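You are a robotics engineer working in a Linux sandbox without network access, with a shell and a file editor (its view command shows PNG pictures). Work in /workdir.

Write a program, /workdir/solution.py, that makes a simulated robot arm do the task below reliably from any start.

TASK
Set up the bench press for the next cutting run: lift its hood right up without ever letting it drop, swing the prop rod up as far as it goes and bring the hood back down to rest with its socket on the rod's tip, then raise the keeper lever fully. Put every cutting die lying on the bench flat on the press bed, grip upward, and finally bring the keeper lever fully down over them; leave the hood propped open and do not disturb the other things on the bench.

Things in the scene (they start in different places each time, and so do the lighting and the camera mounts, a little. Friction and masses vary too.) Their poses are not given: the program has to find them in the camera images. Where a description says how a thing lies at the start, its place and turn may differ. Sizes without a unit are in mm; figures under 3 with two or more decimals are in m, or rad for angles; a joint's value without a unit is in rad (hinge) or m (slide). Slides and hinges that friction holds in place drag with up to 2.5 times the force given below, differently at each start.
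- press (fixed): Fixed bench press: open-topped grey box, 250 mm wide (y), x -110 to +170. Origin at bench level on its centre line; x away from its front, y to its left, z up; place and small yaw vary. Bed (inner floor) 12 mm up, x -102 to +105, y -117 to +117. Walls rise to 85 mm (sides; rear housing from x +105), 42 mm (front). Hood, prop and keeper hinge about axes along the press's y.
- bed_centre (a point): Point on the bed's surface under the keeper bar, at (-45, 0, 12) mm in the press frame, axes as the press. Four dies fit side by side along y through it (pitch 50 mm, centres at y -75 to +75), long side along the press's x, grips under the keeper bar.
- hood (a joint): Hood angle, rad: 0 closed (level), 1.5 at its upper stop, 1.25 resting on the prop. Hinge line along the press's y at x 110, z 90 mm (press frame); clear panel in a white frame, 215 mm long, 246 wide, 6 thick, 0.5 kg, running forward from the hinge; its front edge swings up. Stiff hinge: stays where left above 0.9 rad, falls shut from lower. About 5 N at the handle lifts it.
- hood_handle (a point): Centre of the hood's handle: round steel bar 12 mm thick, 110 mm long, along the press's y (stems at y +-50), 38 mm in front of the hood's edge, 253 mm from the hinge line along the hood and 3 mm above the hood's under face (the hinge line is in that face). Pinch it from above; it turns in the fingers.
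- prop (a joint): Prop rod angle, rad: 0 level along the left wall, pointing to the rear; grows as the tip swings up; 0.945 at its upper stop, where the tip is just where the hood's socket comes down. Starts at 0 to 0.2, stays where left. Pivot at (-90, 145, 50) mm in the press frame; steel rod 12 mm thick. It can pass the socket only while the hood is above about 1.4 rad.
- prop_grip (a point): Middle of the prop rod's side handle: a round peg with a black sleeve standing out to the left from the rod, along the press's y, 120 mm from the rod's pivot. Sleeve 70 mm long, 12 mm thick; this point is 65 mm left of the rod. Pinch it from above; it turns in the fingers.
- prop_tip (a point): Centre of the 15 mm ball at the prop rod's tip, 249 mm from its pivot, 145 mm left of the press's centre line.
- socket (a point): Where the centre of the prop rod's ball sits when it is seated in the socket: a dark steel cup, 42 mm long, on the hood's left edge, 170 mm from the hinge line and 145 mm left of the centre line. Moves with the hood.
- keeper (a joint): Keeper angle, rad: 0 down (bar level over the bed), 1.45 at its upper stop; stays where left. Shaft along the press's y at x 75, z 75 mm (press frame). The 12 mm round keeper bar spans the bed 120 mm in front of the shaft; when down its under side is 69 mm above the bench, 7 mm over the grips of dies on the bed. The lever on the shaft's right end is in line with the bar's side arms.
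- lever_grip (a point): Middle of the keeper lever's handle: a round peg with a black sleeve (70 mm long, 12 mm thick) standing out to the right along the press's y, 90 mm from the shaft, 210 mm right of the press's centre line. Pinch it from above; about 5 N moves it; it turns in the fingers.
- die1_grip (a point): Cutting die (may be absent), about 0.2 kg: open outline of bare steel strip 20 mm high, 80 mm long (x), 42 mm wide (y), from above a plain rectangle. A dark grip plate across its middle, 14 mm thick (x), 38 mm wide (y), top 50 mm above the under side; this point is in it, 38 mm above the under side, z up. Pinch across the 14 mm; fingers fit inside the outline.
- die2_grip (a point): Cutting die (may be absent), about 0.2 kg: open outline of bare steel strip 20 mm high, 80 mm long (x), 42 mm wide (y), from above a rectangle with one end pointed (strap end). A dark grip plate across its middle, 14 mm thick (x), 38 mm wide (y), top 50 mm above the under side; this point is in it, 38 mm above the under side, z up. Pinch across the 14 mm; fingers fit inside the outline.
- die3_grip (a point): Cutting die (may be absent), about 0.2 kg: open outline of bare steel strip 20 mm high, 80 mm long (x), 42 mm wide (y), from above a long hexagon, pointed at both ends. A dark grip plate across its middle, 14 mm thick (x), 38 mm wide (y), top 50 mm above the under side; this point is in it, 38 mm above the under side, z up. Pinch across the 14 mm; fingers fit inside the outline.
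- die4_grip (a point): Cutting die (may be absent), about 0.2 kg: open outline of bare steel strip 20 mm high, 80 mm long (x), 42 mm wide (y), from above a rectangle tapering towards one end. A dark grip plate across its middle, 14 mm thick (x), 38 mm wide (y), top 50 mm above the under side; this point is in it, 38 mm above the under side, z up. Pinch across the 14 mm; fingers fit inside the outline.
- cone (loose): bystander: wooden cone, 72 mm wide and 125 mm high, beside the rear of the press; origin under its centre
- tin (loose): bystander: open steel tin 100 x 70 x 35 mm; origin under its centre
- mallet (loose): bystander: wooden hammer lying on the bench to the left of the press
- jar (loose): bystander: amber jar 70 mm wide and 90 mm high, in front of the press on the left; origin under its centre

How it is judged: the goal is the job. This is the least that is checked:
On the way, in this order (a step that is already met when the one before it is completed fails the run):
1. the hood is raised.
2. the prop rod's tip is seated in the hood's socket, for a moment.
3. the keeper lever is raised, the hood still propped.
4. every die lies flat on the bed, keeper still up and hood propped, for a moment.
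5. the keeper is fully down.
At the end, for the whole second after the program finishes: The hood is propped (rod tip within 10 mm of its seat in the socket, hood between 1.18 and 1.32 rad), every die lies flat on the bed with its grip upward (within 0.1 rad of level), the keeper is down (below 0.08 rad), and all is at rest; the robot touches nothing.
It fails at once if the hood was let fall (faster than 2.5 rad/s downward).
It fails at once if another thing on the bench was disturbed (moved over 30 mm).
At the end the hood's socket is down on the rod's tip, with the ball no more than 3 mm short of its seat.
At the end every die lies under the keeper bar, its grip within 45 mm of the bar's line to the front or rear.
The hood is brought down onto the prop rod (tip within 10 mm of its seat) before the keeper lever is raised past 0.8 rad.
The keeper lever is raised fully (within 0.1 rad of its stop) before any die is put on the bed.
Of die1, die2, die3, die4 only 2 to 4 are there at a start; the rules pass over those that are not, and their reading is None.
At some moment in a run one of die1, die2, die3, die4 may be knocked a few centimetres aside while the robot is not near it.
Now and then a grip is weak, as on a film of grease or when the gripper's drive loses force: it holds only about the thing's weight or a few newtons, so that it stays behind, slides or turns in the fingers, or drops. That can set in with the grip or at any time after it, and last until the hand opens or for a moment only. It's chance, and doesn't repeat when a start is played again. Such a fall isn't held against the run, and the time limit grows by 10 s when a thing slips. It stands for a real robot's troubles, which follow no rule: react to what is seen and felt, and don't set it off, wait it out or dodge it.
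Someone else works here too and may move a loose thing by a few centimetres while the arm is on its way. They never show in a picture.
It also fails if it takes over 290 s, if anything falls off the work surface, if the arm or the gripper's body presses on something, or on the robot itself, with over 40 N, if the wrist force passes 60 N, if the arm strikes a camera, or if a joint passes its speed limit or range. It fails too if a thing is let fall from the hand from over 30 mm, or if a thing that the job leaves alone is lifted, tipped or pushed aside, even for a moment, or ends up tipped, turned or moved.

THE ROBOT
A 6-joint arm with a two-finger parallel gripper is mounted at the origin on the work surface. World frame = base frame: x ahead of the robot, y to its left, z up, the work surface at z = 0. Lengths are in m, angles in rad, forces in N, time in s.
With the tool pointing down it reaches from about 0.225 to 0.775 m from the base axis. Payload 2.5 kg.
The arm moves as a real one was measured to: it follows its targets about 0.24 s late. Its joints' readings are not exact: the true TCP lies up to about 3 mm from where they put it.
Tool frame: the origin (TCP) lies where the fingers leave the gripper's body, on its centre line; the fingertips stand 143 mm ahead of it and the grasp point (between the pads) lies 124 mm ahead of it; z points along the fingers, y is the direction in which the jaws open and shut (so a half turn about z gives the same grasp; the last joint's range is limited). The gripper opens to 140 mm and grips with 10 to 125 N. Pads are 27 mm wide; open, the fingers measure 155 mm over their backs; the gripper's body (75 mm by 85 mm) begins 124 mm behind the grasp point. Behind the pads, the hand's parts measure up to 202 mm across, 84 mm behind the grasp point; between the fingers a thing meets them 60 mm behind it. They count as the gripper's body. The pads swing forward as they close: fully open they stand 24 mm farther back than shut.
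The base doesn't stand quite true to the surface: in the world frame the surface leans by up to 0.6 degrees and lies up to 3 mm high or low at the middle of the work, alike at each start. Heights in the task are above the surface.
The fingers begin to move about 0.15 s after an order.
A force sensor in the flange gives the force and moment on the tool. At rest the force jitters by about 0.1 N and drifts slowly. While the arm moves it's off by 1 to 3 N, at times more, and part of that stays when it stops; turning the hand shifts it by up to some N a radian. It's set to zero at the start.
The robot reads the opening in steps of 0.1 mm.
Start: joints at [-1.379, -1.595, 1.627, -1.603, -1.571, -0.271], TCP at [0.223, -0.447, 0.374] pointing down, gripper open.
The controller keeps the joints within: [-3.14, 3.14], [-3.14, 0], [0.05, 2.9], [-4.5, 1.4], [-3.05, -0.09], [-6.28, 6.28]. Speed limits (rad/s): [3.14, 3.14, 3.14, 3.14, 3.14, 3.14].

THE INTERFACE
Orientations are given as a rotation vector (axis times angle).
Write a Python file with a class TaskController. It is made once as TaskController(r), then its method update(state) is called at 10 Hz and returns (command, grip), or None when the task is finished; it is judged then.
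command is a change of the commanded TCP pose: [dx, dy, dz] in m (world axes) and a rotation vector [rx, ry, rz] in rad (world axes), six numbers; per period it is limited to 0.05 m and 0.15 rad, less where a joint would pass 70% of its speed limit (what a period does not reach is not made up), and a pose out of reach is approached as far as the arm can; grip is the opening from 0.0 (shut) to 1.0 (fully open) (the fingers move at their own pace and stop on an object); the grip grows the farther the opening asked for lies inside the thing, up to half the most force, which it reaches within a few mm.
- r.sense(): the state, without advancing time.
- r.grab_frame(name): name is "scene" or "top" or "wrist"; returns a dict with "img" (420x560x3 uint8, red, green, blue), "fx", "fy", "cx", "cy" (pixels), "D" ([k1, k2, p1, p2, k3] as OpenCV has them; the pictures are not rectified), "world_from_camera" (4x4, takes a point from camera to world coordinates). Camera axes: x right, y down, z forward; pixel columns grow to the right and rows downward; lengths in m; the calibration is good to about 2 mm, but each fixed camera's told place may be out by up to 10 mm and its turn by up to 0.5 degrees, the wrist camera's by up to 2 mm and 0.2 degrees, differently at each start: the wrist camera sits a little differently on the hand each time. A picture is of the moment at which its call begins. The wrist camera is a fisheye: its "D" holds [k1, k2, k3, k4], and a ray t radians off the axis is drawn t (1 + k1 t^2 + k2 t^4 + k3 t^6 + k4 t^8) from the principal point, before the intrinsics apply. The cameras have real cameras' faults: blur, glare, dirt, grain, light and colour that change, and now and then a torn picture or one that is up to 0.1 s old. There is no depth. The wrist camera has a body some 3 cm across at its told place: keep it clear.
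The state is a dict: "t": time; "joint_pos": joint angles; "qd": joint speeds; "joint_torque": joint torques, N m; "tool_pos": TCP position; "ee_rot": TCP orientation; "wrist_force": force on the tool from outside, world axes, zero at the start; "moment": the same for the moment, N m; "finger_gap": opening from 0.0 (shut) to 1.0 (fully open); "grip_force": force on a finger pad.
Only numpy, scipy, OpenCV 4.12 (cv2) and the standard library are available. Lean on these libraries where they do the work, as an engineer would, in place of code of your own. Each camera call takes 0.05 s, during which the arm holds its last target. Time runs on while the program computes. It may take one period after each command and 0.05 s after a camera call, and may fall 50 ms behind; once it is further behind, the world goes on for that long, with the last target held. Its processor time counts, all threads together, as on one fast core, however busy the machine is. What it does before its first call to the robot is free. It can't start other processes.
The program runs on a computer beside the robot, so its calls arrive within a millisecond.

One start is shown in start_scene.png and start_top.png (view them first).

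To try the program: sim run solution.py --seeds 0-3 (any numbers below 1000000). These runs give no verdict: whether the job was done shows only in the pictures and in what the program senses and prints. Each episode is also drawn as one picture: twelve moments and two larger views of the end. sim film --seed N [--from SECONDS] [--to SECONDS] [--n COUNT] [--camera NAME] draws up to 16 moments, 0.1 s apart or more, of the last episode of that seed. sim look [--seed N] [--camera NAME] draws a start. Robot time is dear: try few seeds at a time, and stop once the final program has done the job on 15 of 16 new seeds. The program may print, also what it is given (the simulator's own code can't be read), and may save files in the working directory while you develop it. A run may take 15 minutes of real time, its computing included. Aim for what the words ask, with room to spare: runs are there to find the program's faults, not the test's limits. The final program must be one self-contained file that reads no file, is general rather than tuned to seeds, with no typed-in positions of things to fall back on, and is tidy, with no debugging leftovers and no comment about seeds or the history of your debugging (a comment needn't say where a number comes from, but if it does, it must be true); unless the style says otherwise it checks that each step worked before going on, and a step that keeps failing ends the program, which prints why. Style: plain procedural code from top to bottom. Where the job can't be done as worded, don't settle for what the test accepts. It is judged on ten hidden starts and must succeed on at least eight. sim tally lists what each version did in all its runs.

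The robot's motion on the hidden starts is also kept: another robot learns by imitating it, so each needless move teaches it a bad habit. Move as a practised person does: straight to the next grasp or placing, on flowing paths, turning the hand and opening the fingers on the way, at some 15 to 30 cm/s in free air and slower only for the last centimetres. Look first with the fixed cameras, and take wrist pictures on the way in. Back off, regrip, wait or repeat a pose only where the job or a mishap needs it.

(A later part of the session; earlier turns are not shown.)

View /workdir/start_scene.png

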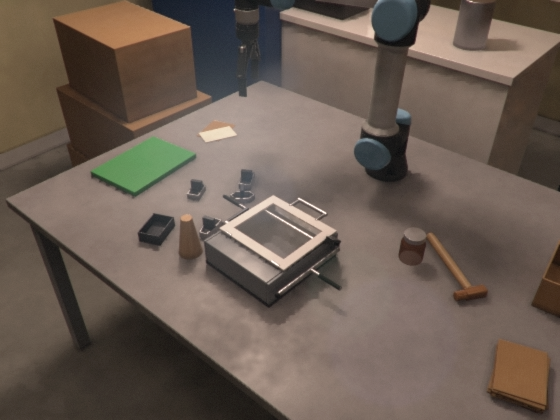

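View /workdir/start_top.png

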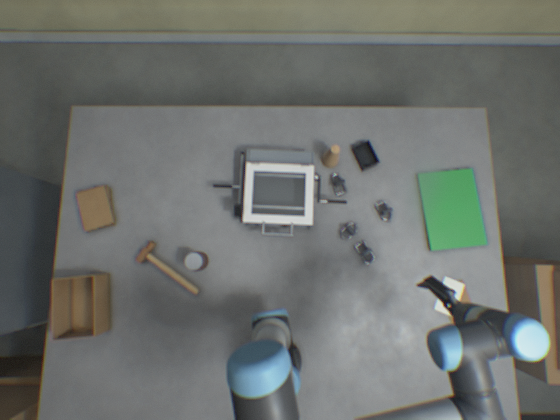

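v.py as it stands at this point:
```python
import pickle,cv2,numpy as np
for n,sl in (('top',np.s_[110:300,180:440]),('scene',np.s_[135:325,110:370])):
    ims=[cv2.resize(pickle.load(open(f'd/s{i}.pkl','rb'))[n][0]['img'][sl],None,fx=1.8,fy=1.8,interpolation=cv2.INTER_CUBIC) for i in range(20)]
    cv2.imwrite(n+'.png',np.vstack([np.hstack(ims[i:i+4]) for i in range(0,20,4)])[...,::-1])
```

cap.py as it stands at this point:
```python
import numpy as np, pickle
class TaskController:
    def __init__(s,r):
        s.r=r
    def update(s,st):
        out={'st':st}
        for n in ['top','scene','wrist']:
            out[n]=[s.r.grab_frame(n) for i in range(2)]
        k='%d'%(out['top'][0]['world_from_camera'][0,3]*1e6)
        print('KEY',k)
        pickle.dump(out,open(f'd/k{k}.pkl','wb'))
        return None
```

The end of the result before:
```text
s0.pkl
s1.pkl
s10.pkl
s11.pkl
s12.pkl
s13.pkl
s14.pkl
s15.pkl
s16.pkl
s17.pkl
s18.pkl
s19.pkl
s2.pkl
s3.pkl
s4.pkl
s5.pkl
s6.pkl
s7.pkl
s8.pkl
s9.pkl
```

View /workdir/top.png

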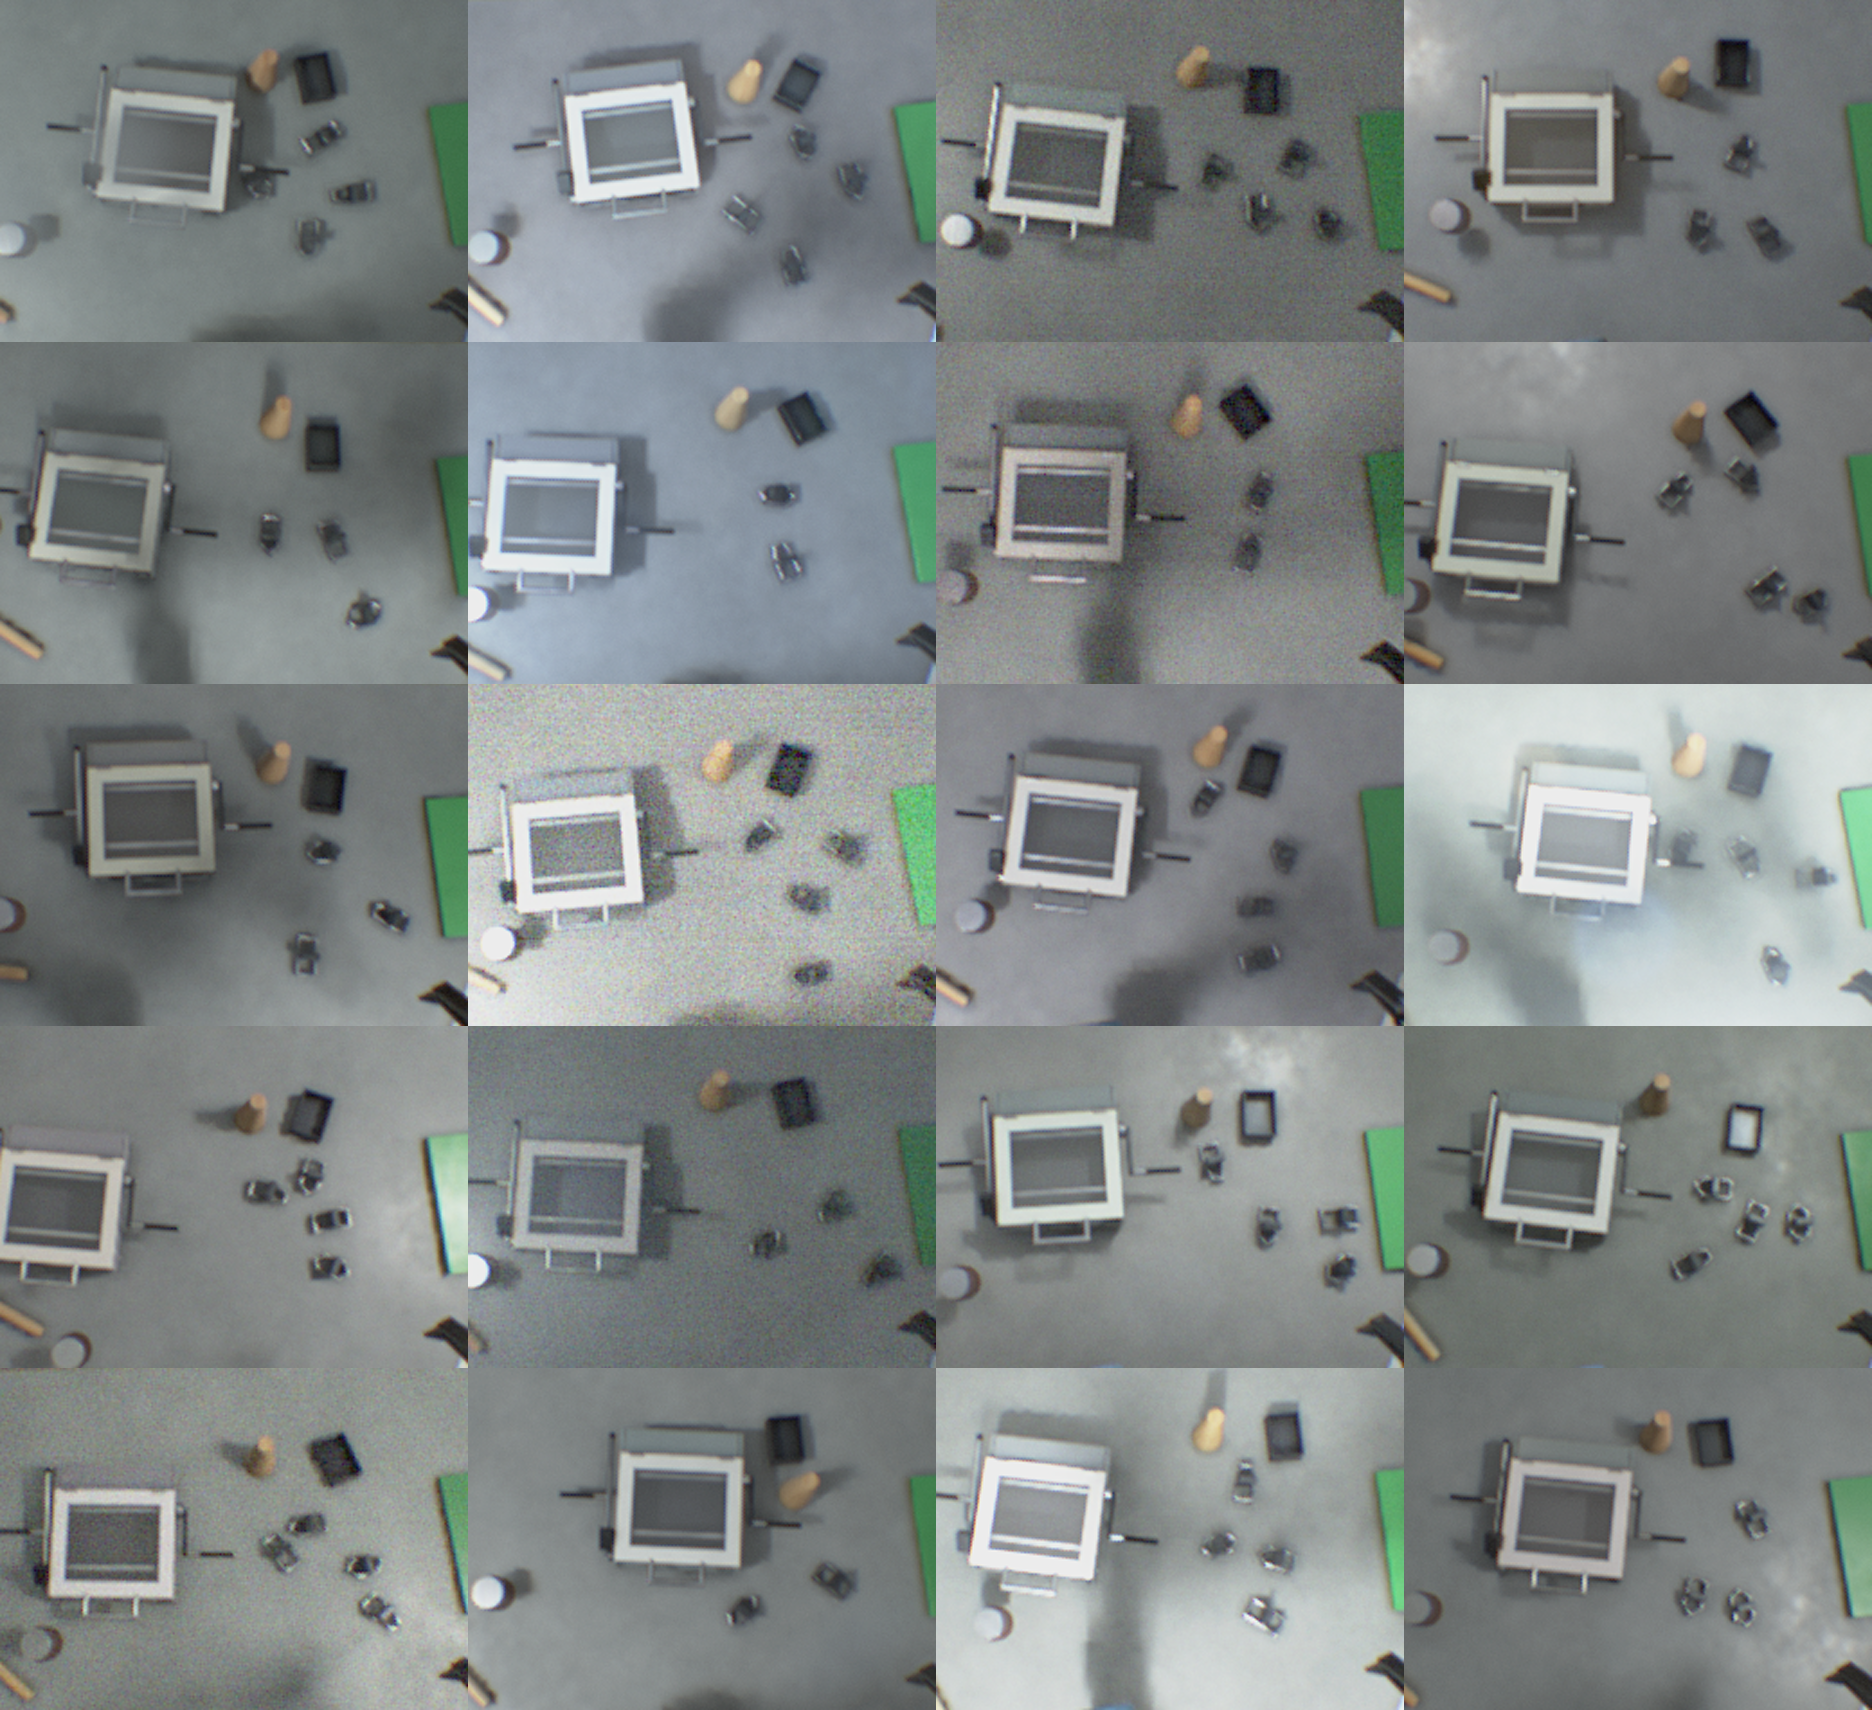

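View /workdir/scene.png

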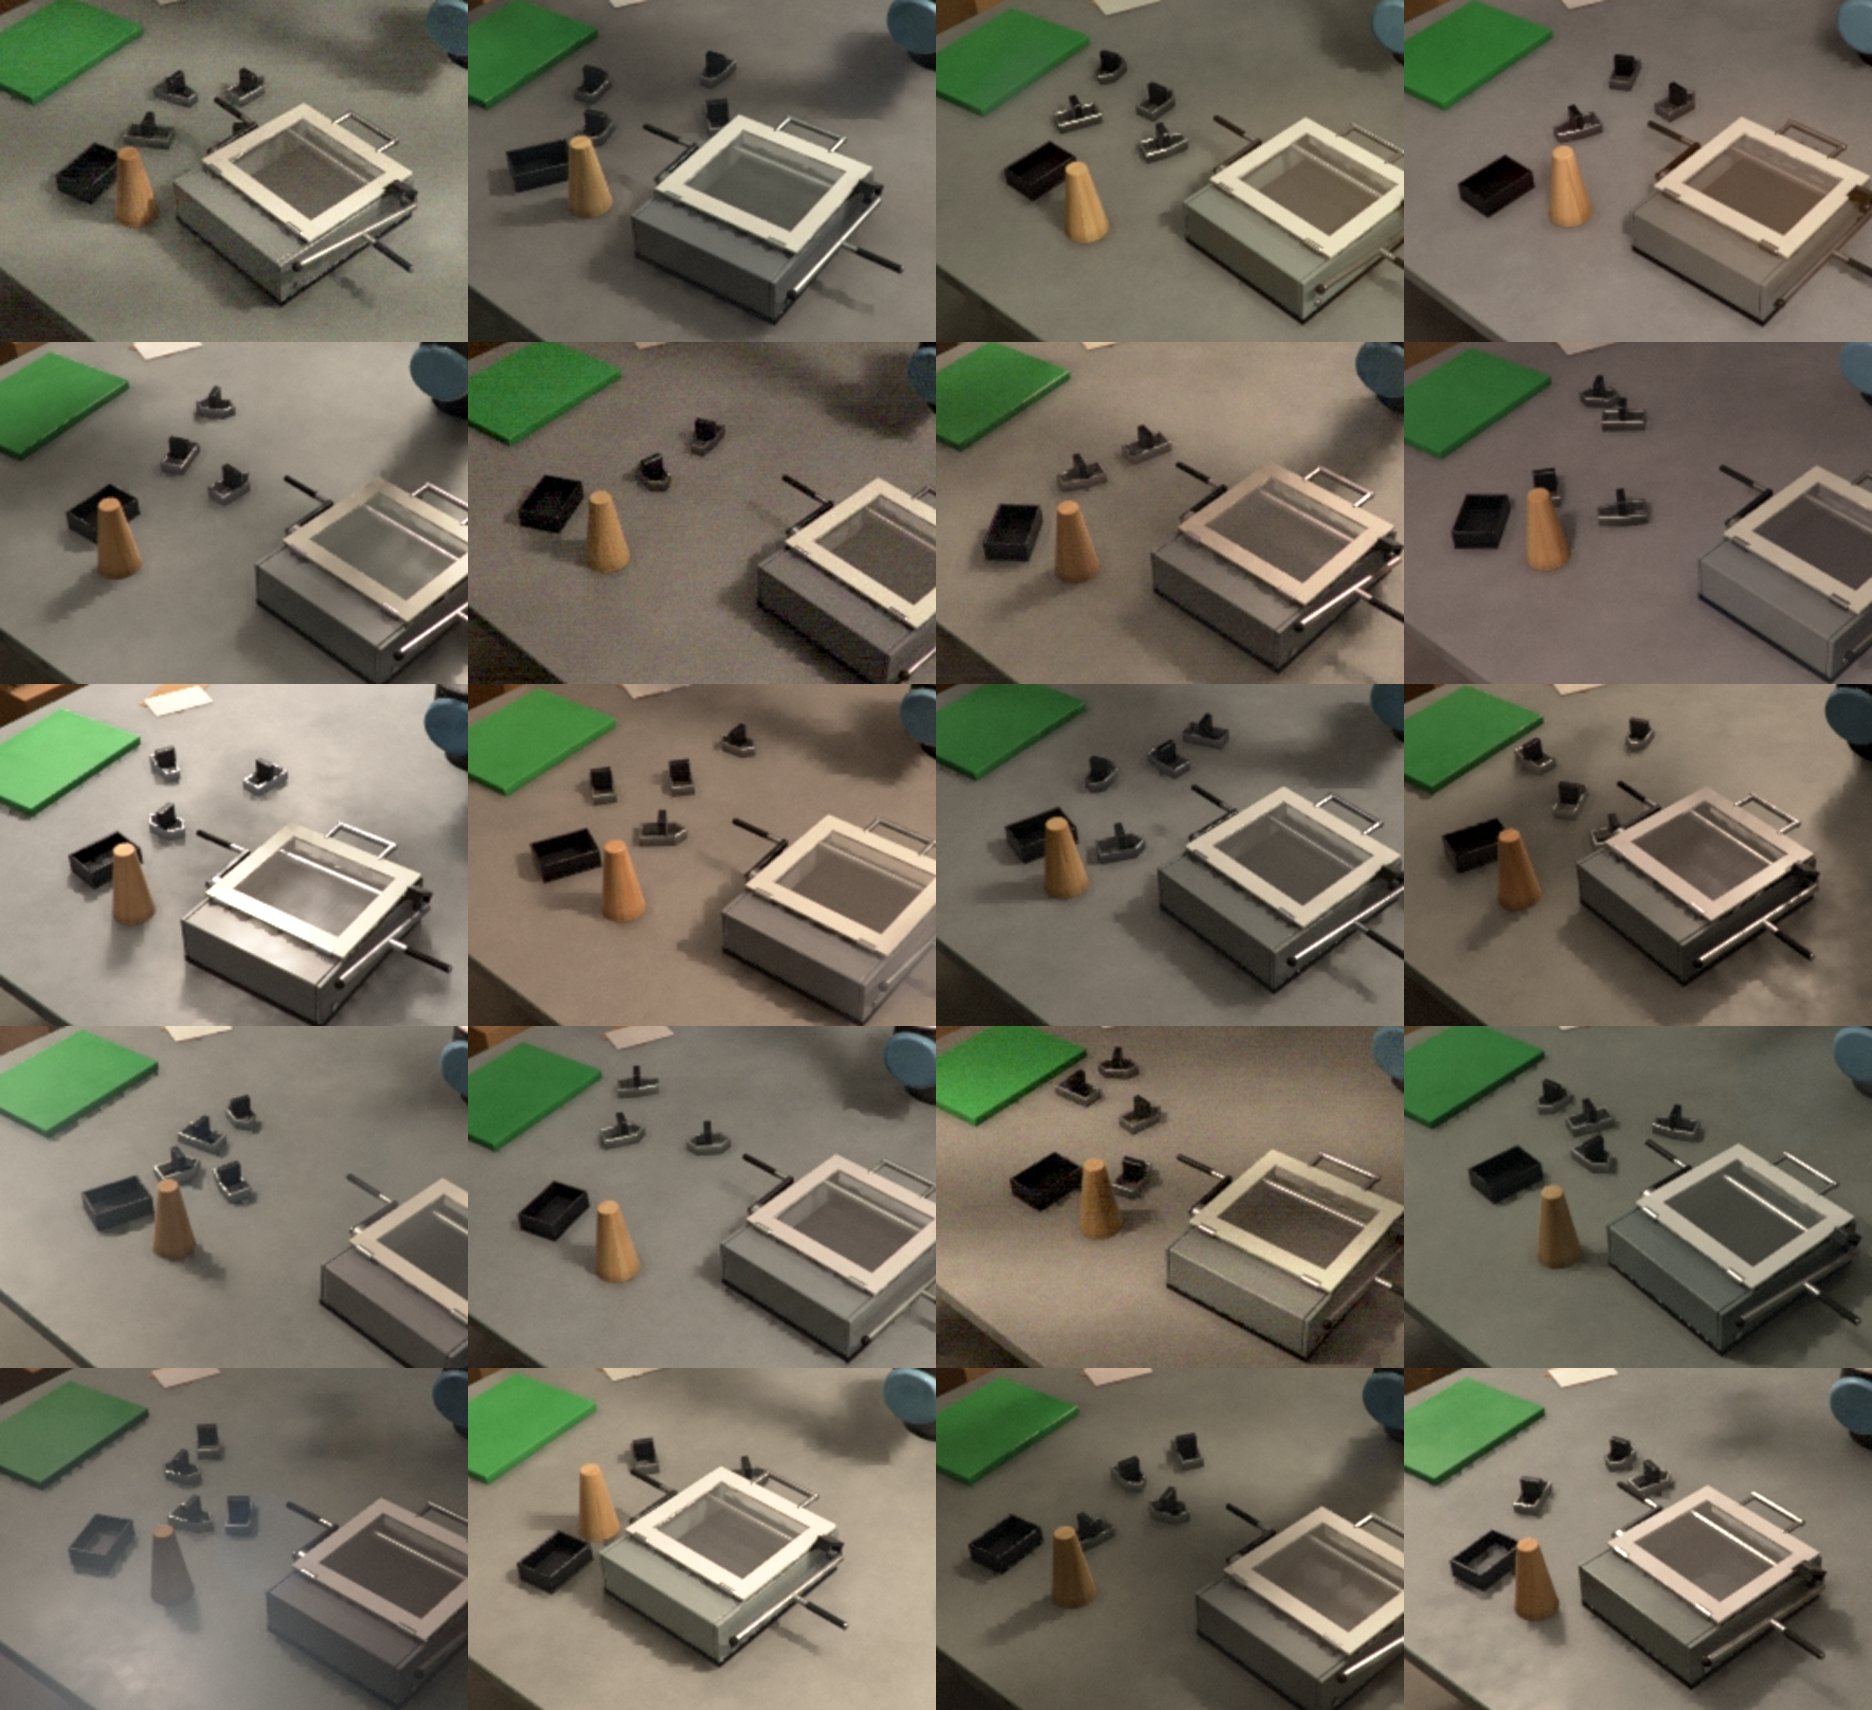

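```bash
cd /workdir; cat > lib.py <<'E'
import pickle,cv2,numpy as np
from scipy.spatial.transform import Rotation as Rot
np.set_printoptions(precision=4,suppress=True,linewidth=160)
def load(i): return pickle.load(open(f'd/s{i}.pkl','rb'))
def project(frame, points):
    pose = frame["world_from_camera"]
    p = (np.asarray(points) - pose[:3, 3]) @ pose[:3, :3]
    x,y,z=p[...,0],p[...,1],p[...,2]
    k = frame["D"]
    if len(k) == 4:
        r=np.hypot(x,y)+1e-9; t=np.arctan2(r,z); s=t*t
        g=t*(1+s*(k[0]+s*(k[1]+s*(k[2]+s*k[3]))))/r
        u,v=x*g,y*g
    else:
        x,y=x/z,y/z; s=x*x+y*y; g=1+s*(k[0]+s*(k[1]+s*k[4]))
        u=x*g+2*k[2]*x*y+k[3]*(s+2*x*x); v=y*g+k[2]*(s+2*y*y)+2*k[3]*x*y
    return np.stack([u*frame['fx']+frame['cx'],v*frame['fy']+frame['cy']],-1)
def ortho(f,img,xs,ys,z):
    X,Y=np.meshgrid(xs,ys,indexing='ij')
    uv=project(f,np.stack([X,Y,X*0+z],-1)).astype(np.float32)
    return cv2.remap(img,uv,None,cv2.INTER_CUBIC)
def fk(q):
    d=[.1625,0,0,.1333,.0997,.0996];a=[0,-.425,-.3922,0,0,0];al=[np.pi/2,0,0,np.pi/2,-np.pi/2,0]
    T=np.diag([-1.,-1,1,1])
    for i in range(6):
        c,s=np.cos(q[i]),np.sin(q[i]);ca,sa=np.cos(al[i]),np.sin(al[i])
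        T=T@np.array([[c,-s*ca,s*sa,a[i]*c],[s,c*ca,-c*sa,a[i]*s],[0,sa,ca,d[i]],[0,0,0,1]])
    return T
E
cat > v.py <<'E'
from lib import *
d=load(1);print(fk(d['st']['joint_pos']),d['st']['tool_pos'])
ims=[]
for n in('top','scene'):
    ims.append(ortho(d[n][0],np.mean([f['img'] for f in d[n]],0).astype(np.uint8),np.arange(.9,.2,-.001),np.arange(.35,-.6,-.001),.096))
cv2.imwrite('o.png',np.hstack(ims)[...,::-1])
ims=[cv2.resize(load(i)['wrist'][0]['img'][70:360,10:300],None,fx=1.3,fy=1.3,interpolation=cv2.INTER_CUBIC) for i in range(20)]
cv2.imwrite('w.png',np.vstack([np.hstack(ims[i:i+5]) for i in range(0,20,5)])[...,::-1])
E
python3 v.py
```

View /workdir/o.png

View /workdir/w.png

```text
[[-0.8948 -0.4465 -0.      0.2225]
 [-0.4465  0.8948 -0.     -0.4474]
 [ 0.     -0.     -1.      0.475 ]
 [ 0.      0.      0.      1.    ]] [ 0.2232 -0.4474  0.3743]
```

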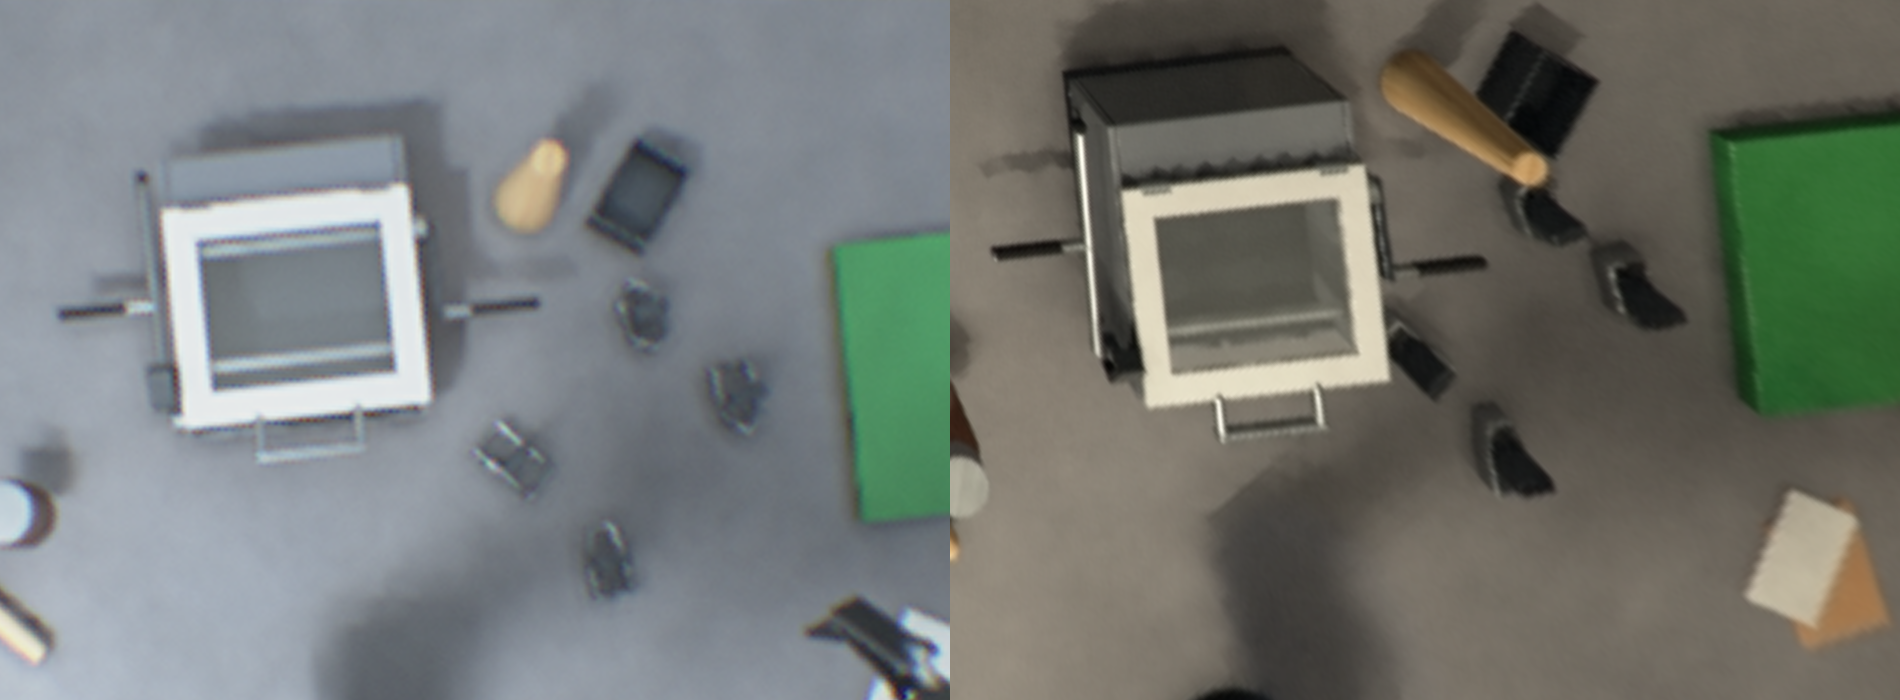

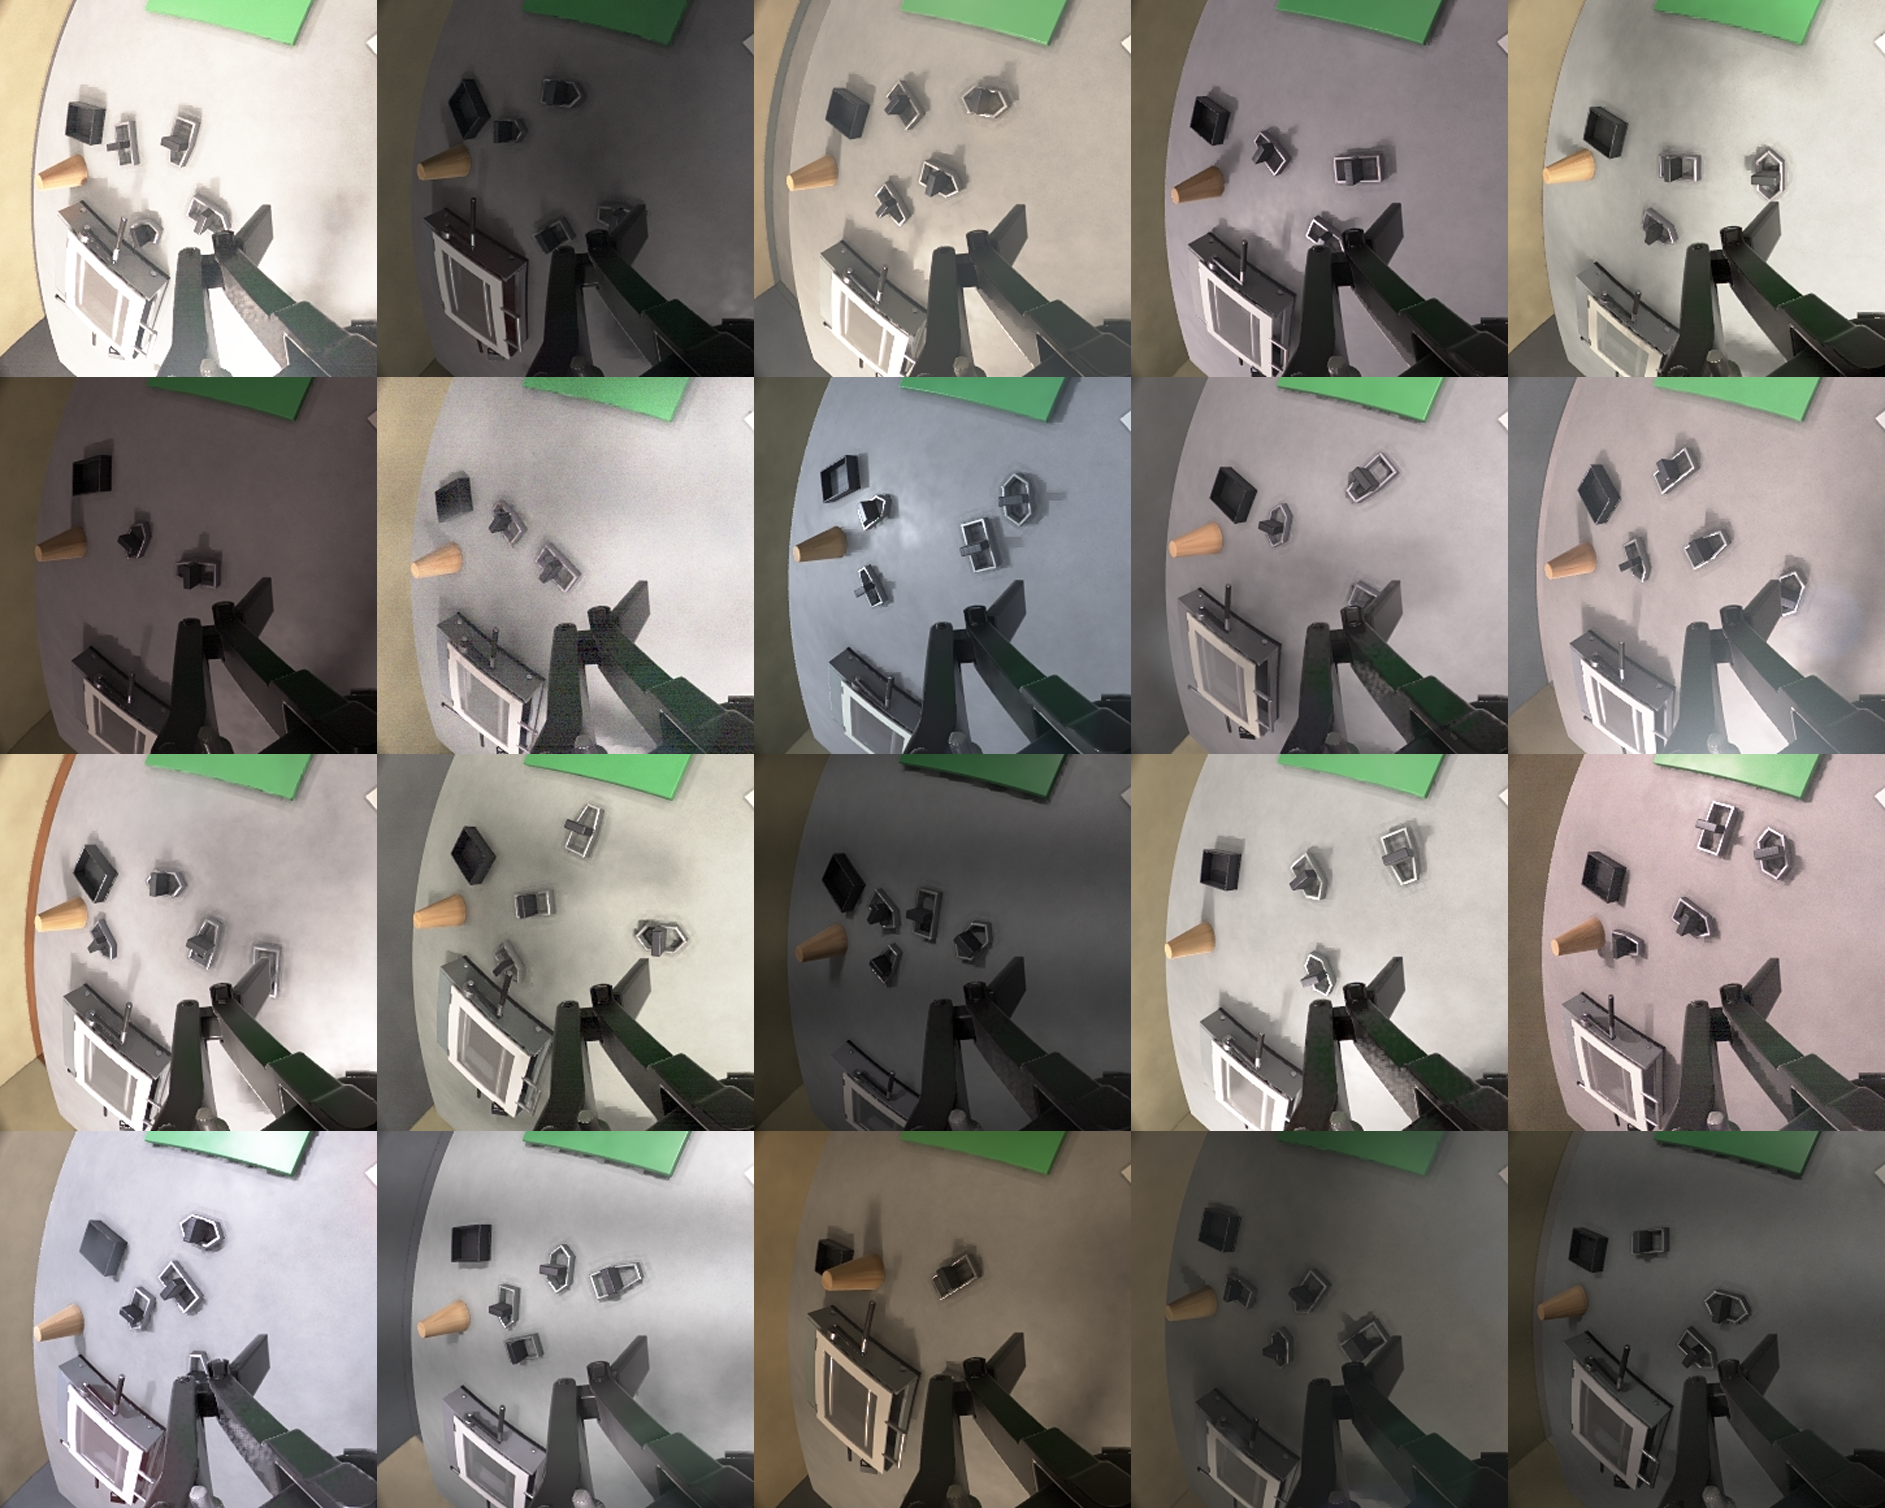

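```bash
cd /workdir; cat > p1.py <<'E'
from types import SimpleNamespace
import cv2
import numpy as np
from scipy.optimize import least_squares
from scipy.spatial.transform import Rotation
cv2.setNumThreads(1)
PERIOD=.1; GRASP_AHEAD=.124; FULL_GAP=.14
UP=np.array([0,0,1.])
def project(frame, points):
    pose = frame["world_from_camera"]
    p = (np.asarray(points) - pose[:3, 3]) @ pose[:3, :3]
    x,y,z=p[...,0],p[...,1],p[...,2]
    k = frame["D"]
    if len(k) == 4:
        r=np.hypot(x,y)+1e-9; t=np.arctan2(r,z); s=t*t
        g=t*(1+s*(k[0]+s*(k[1]+s*(k[2]+s*k[3]))))/r
        u,v=x*g,y*g
    else:
        x,y=x/z,y/z; s=x*x+y*y; g=1+s*(k[0]+s*(k[1]+s*k[4]))
        u=x*g+2*k[2]*x*y+k[3]*(s+2*x*x); v=y*g+k[2]*(s+2*y*y)+2*k[3]*x*y
    return np.stack([u*frame['fx']+frame['cx'],v*frame['fy']+frame['cy']],-1)
def prep(frame):
    frame=dict(frame)
    frame['grey']=cv2.cvtColor(frame['img'].astype(np.float32),cv2.COLOR_RGB2GRAY)
    return frame
def sample(frame,points,layer='grey'):
    return cv2.remap(frame[layer],project(frame,points).astype(np.float32),None,cv2.INTER_LINEAR,borderMode=cv2.BORDER_REPLICATE)
def turn(yaw):
    c,s=np.cos(yaw),np.sin(yaw)
    return np.array([[c,-s,0],[s,c,0],[0,0,1]])
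def to_world(pose,p): return np.asarray(p)@turn(pose[3]).T+pose[:3]
def to_local(pose,p): return (np.asarray(p)-pose[:3])@turn(pose[3])
def grid(xs,ys,z):
    X,Y=np.meshgrid(xs,ys,indexing='ij'); return np.stack([X,Y,np.full_like(X,z)],-1)
HOOD_TOP=.096; HX=.1075; HY=.123; HC=.0025; FW=.03
def find_press(frame):
    cell=.005
    plane=grid(np.arange(.2,1.0,cell),np.arange(-.5,.5,cell),HOOD_TOP)
    view=np.log(sample(frame,plane)+10)
    span=np.arange(-35,36)*cell
    best=(-1,None)
    for yaw in np.arange(-.45,.46,.05):
        p=np.abs(grid(span,span,0)@turn(yaw)-[HC,0,0])
        depth=np.minimum(HX-p[...,0],HY-p[...,1])
        white=(depth>0)&(depth<FW); beside=(depth>-.012)&(depth<FW+.012)&~white
        t=(white/white.sum()-beside/beside.sum()).astype(np.float32)
        _,score,_,(j,i)=cv2.minMaxLoc(cv2.matchTemplate(view,t,cv2.TM_CCORR))
        if score>best[0]: best=score,np.array([*plane[i+35,j+35,:2],0,yaw])
    return best
def hood_edges():
    P=[];N=[]
    for inset,out in ((0,1),(FW,-1)):
        for s in (-1,1):
            for u in np.linspace(-.9,.9,16):
                P+=[[HC+s*(HX-inset),u*(HY-inset),HOOD_TOP],[HC+u*(HX-inset),s*(HY-inset),HOOD_TOP]]
                N+=[[s*out,0,0],[0,s*out,0]]
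    return np.array(P),np.array(N,float)
def fit_press(frame,press,free_z=False):
    P,N=hood_edges()
    eye=to_local(press,frame['world_from_camera'][:3,3])
    keep=np.sum((eye-P)*N,1)<0.01
    P,N=P[keep],N[keep]
    for reach in (.014,.005):
        offs=np.arange(-reach,reach,.0005)
        prof=sample(frame,to_world(press,P[:,None]+offs[:,None]*N[:,None]))
        fall=-np.gradient(cv2.GaussianBlur(prof,(9,1),1.5),axis=1)
        found=to_world(press,P+offs[fall.argmax(1),None]*N)
        c=frame['world_from_camera'][:3,3]
        def res(q):
            hit=c+(found-c)*((q[2]+HOOD_TOP-c[2])/(found[:,2:]-c[2]))
            return np.r_[np.sum((to_local(q,hit)-P)*N,1),q[2]*(.1 if free_z else 100)]
        sol=least_squares(res,press,loss='cauchy',f_scale=reach/7,x_scale=[1,1,1,10],max_nfev=15)
        press=sol.x
    return press,np.mean(np.abs(sol.fun)<.0015)
E
cat > v.py <<'E'
from lib import *
from p1 import *
import time
for i in range(20):
    d=load(i);o=[]
    for n in('top','scene'):
        f=prep(d[n][0]);t=time.time();s,p=find_press(f);t1=time.time();p,q=fit_press(f,p);o+=[round(s,2),p,round(q,2)]
    print(i,*o,round(t1-t,3),round(time.time()-t1,3))
E
python3 v.py
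cat > m1.py <<'E'
def hand_down(yaw,lean=0.,pitch=0.):
    return Rotation.from_euler('ZYX',[yaw,pitch,lean])*Rotation.from_matrix([[0,-1,0],[-1,0,0],[0,0,-1]])
def step(bot,pos=None,rot=None):
    pos=bot.pos if pos is None else pos; rot=bot.rot if rot is None else rot
    shift=pos-bot.pos-GRASP_AHEAD*(rot.apply(UP)-bot.rot.apply(UP))
    cmd=np.r_[shift,(rot*bot.rot.inv()).as_rotvec()]
    bot.vel=(pos-bot.pos)/PERIOD; bot.pos,bot.rot=pos,rot
    yield cmd,bot.gap/FULL_GAP
def go(bot,pos,rot,speed=.25,blend=0.):
    while True:
        d=pos-bot.pos;dist=np.linalg.norm(d);tw=(rot*bot.rot.inv()).as_rotvec()
        if dist<=max(blend,1e-5): return
        v=min(speed,dist/PERIOD,np.sqrt(1.0*(dist+blend)),dist*1.2/(np.linalg.norm(tw)+1e-9))
        dv=d/dist*v-bot.vel; vel=bot.vel+dv*min(1,.09/(np.linalg.norm(dv)+1e-9))
        bot.r.grab_frame('wrist')
        yield from step(bot,bot.pos+vel*PERIOD,Rotation.from_rotvec(tw*min(1,min(v,np.linalg.norm(vel))*PERIOD/dist))*bot.rot)
def job(bot):
    f=prep(bot.r.grab_frame('top'));bot.r.grab_frame('scene');press,_=fit_press(f,find_press(f)[1]);print(press)
    R=hand_down(press[3]);bot.gap=.04
    yield from go(bot,to_world(press,[-.143,0,.21]),R,blend=.03)
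    yield from go(bot,to_world(press,[-.143,0,.135]),R,.1)
    for i in range(8):
        bot.r.grab_frame('wrist');yield from step(bot)
    yield from go(bot,np.array([.42,-.25,.16]),R,.15,.03)
    yield from go(bot,np.array([.45,-.38,.12]),R,.15,.03)
    yield from go(bot,np.array([.56,-.35,.12]),R,.15,.03)
    yield from go(bot,np.array([.58,-.24,.16]),R,.15)
    for i in range(8): yield from step(bot)
class TaskController:
    def __init__(self,r):
        st=r.sense();rot=Rotation.from_rotvec(st['ee_rot'])
        self.bot=SimpleNamespace(r=r,state=st,rot=rot,pos=st['tool_pos']+GRASP_AHEAD*rot.apply(UP),vel=np.zeros(3),gap=FULL_GAP)
        self.job=job(self.bot)
    def update(self,state):
        self.bot.state=state
        return next(self.job,None)
E
cat > tail.py <<'E'

import pickle as _pk, traceback as _tb, time as _time
np.set_printoptions(precision=4,suppress=True,linewidth=160)
_TC=TaskController
class _R:
    def __init__(s,r): s.r=r; s.frames=[]; s.t=0; s.f=None
    def put(s,x): _pk.dump(x,s.f); s.f.flush()
    def sense(s): return s.r.sense()
    def grab_frame(s,n):
        st=s.r.sense()
        f=s.r.grab_frame(n)
        if s.f is None:
            k='%d'%(f['world_from_camera'][0,3]*1e7); print('KEY',k); s.f=open(f'd/k{k}.pkl','wb')
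        s.put(('f',dict(f,name=n,t=st['t'],st=st))); return f
class TaskController:
    def __init__(s,r): s.r=_R(r); s.c=_TC(s.r)
    def update(s,st):
        try: o=s.c.update(st)
        except Exception: print(_tb.format_exc()); o=None
        b=s.c.bot
        s.r.put(('s',dict(st,cpos=b.pos.copy(),crot=b.rot.as_rotvec(),cgap=b.gap)))
        if o is None:
            for n in('top','scene','wrist'): s.r.grab_frame(n)
        return o
E
cat > run.sh <<'E'
#!/bin/bash
# run.sh seeds files...
s=$1; shift; cat "$@" tail.py > dev.py
sim run dev.py --seeds $s | awk '/^seed/{s=$2+0} /KEY/{system("mv d/k"$2".pkl d/r"s".pkl");next} {print}'
E
chmod +x run.sh; cat >> lib.py <<'E'
def rec(i,p='r'):
    F=[];S=[]
    with open(f'd/{p}{i}.pkl','rb') as f:
        while True:
            try: k,x=pickle.load(f)
            except EOFError: break
            (F if k=='f' else S).append(x)
    return F,S
def montage(ims,n,name='o.png'):
    ims=list(ims)
    while len(ims)%n: ims.append(ims[0]*0)
    cv2.imwrite(name,np.vstack([np.hstack(ims[i:i+n]) for i in range(0,len(ims),n)])[...,::-1])
E
df -h . | tail -1
```

```text
0 0.4 [ 0.5865  0.0305  0.     -0.1176] 0.57 0.53 [ 0.5657  0.0296  0.     -0.117 ] 0.58 0.01 0.007
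1 0.47 [0.5938 0.0537 0.     0.1028] 0.6 0.68 [0.6132 0.045  0.     0.1132] 0.75 0.01 0.006
2 0.57 [ 0.5559  0.1238  0.     -0.1106] 0.51 0.59 [ 0.5511  0.1394 -0.     -0.0932] 0.75 0.009 0.006
3 0.51 [0.567  0.0932 0.     0.0216] 0.58 0.55 [0.5727 0.1025 0.     0.0235] 0.63 0.011 0.008
4 0.41 [ 0.5414  0.192   0.     -0.1058] 0.74 0.45 [ 0.5308  0.1834  0.     -0.0993] 0.52 0.01 0.009
5 0.4 [ 0.5272  0.2008  0.     -0.0623] 0.74 0.6 [ 0.5234  0.1854  0.     -0.0453] 0.54 0.01 0.011
6 0.45 [ 0.5597  0.1098  0.     -0.0342] 0.64 0.53 [ 0.5728  0.1124  0.     -0.0239] 0.68 0.011 0.009
7 0.54 [ 0.5168  0.1915  0.     -0.0582] 0.68 0.58 [ 0.5027  0.2007  0.     -0.074 ] 0.54 0.009 0.007
8 0.5 [0.6076 0.0533 0.     0.0709] 0.58 0.53 [0.6171 0.0597 0.     0.0731] 0.65 0.009 0.007
9 0.35 [0.562  0.158  0.     0.0578] 0.56 0.56 [0.5508 0.1629 0.     0.0691] 0.74 0.009 0.007
10 0.54 [ 0.5545  0.0961  0.     -0.0886] 0.7 0.64 [ 0.5585  0.1103  0.     -0.086 ] 0.77 0.009 0.006
11 0.24 [ 0.5547  0.0227  0.     -0.1067] 0.49 0.65 [ 0.5601  0.0171  0.     -0.1108] 0.49 0.011 0.011
12 0.52 [ 0.5126  0.256   0.     -0.0883] 0.68 0.57 [ 0.5194  0.2544  0.     -0.0763] 0.85 0.01 0.007
13 0.34 [ 0.5466  0.1642  0.     -0.0503] 0.55 0.53 [ 0.5333  0.1611  0.     -0.0593] 0.62 0.009 0.007
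14 0.51 [0.5754 0.1297 0.     0.0991] 0.63 0.64 [0.5851 0.1324 0.     0.093 ] 0.75 0.01 0.007
15 0.55 [ 0.5767  0.0958  0.     -0.0985] 0.58 0.68 [ 0.5786  0.104   0.     -0.1094] 0.86 0.009 0.007
16 0.5 [ 0.5377  0.1544  0.     -0.0348] 0.68 0.52 [ 0.5611  0.1786  0.     -0.0378] 0.88 0.011 0.005
17 0.54 [ 0.5826 -0.0233  0.     -0.0296] 0.71 0.53 [ 0.6032 -0.0314  0.     -0.0074] 0.58 0.01 0.009
18 0.31 [ 0.5604  0.1875  0.     -0.1067] 0.75 0.67 [ 0.5674  0.1978  0.     -0.1038] 0.95 0.009 0.006
19 0.51 [ 0.5975  0.0461  0.     -0.0969] 0.68 0.53 [ 0.5829  0.0386  0.     -0.0994] 0.54 0.01 0.01
/dev/vda        252G  2.0G   80G   3% /
```

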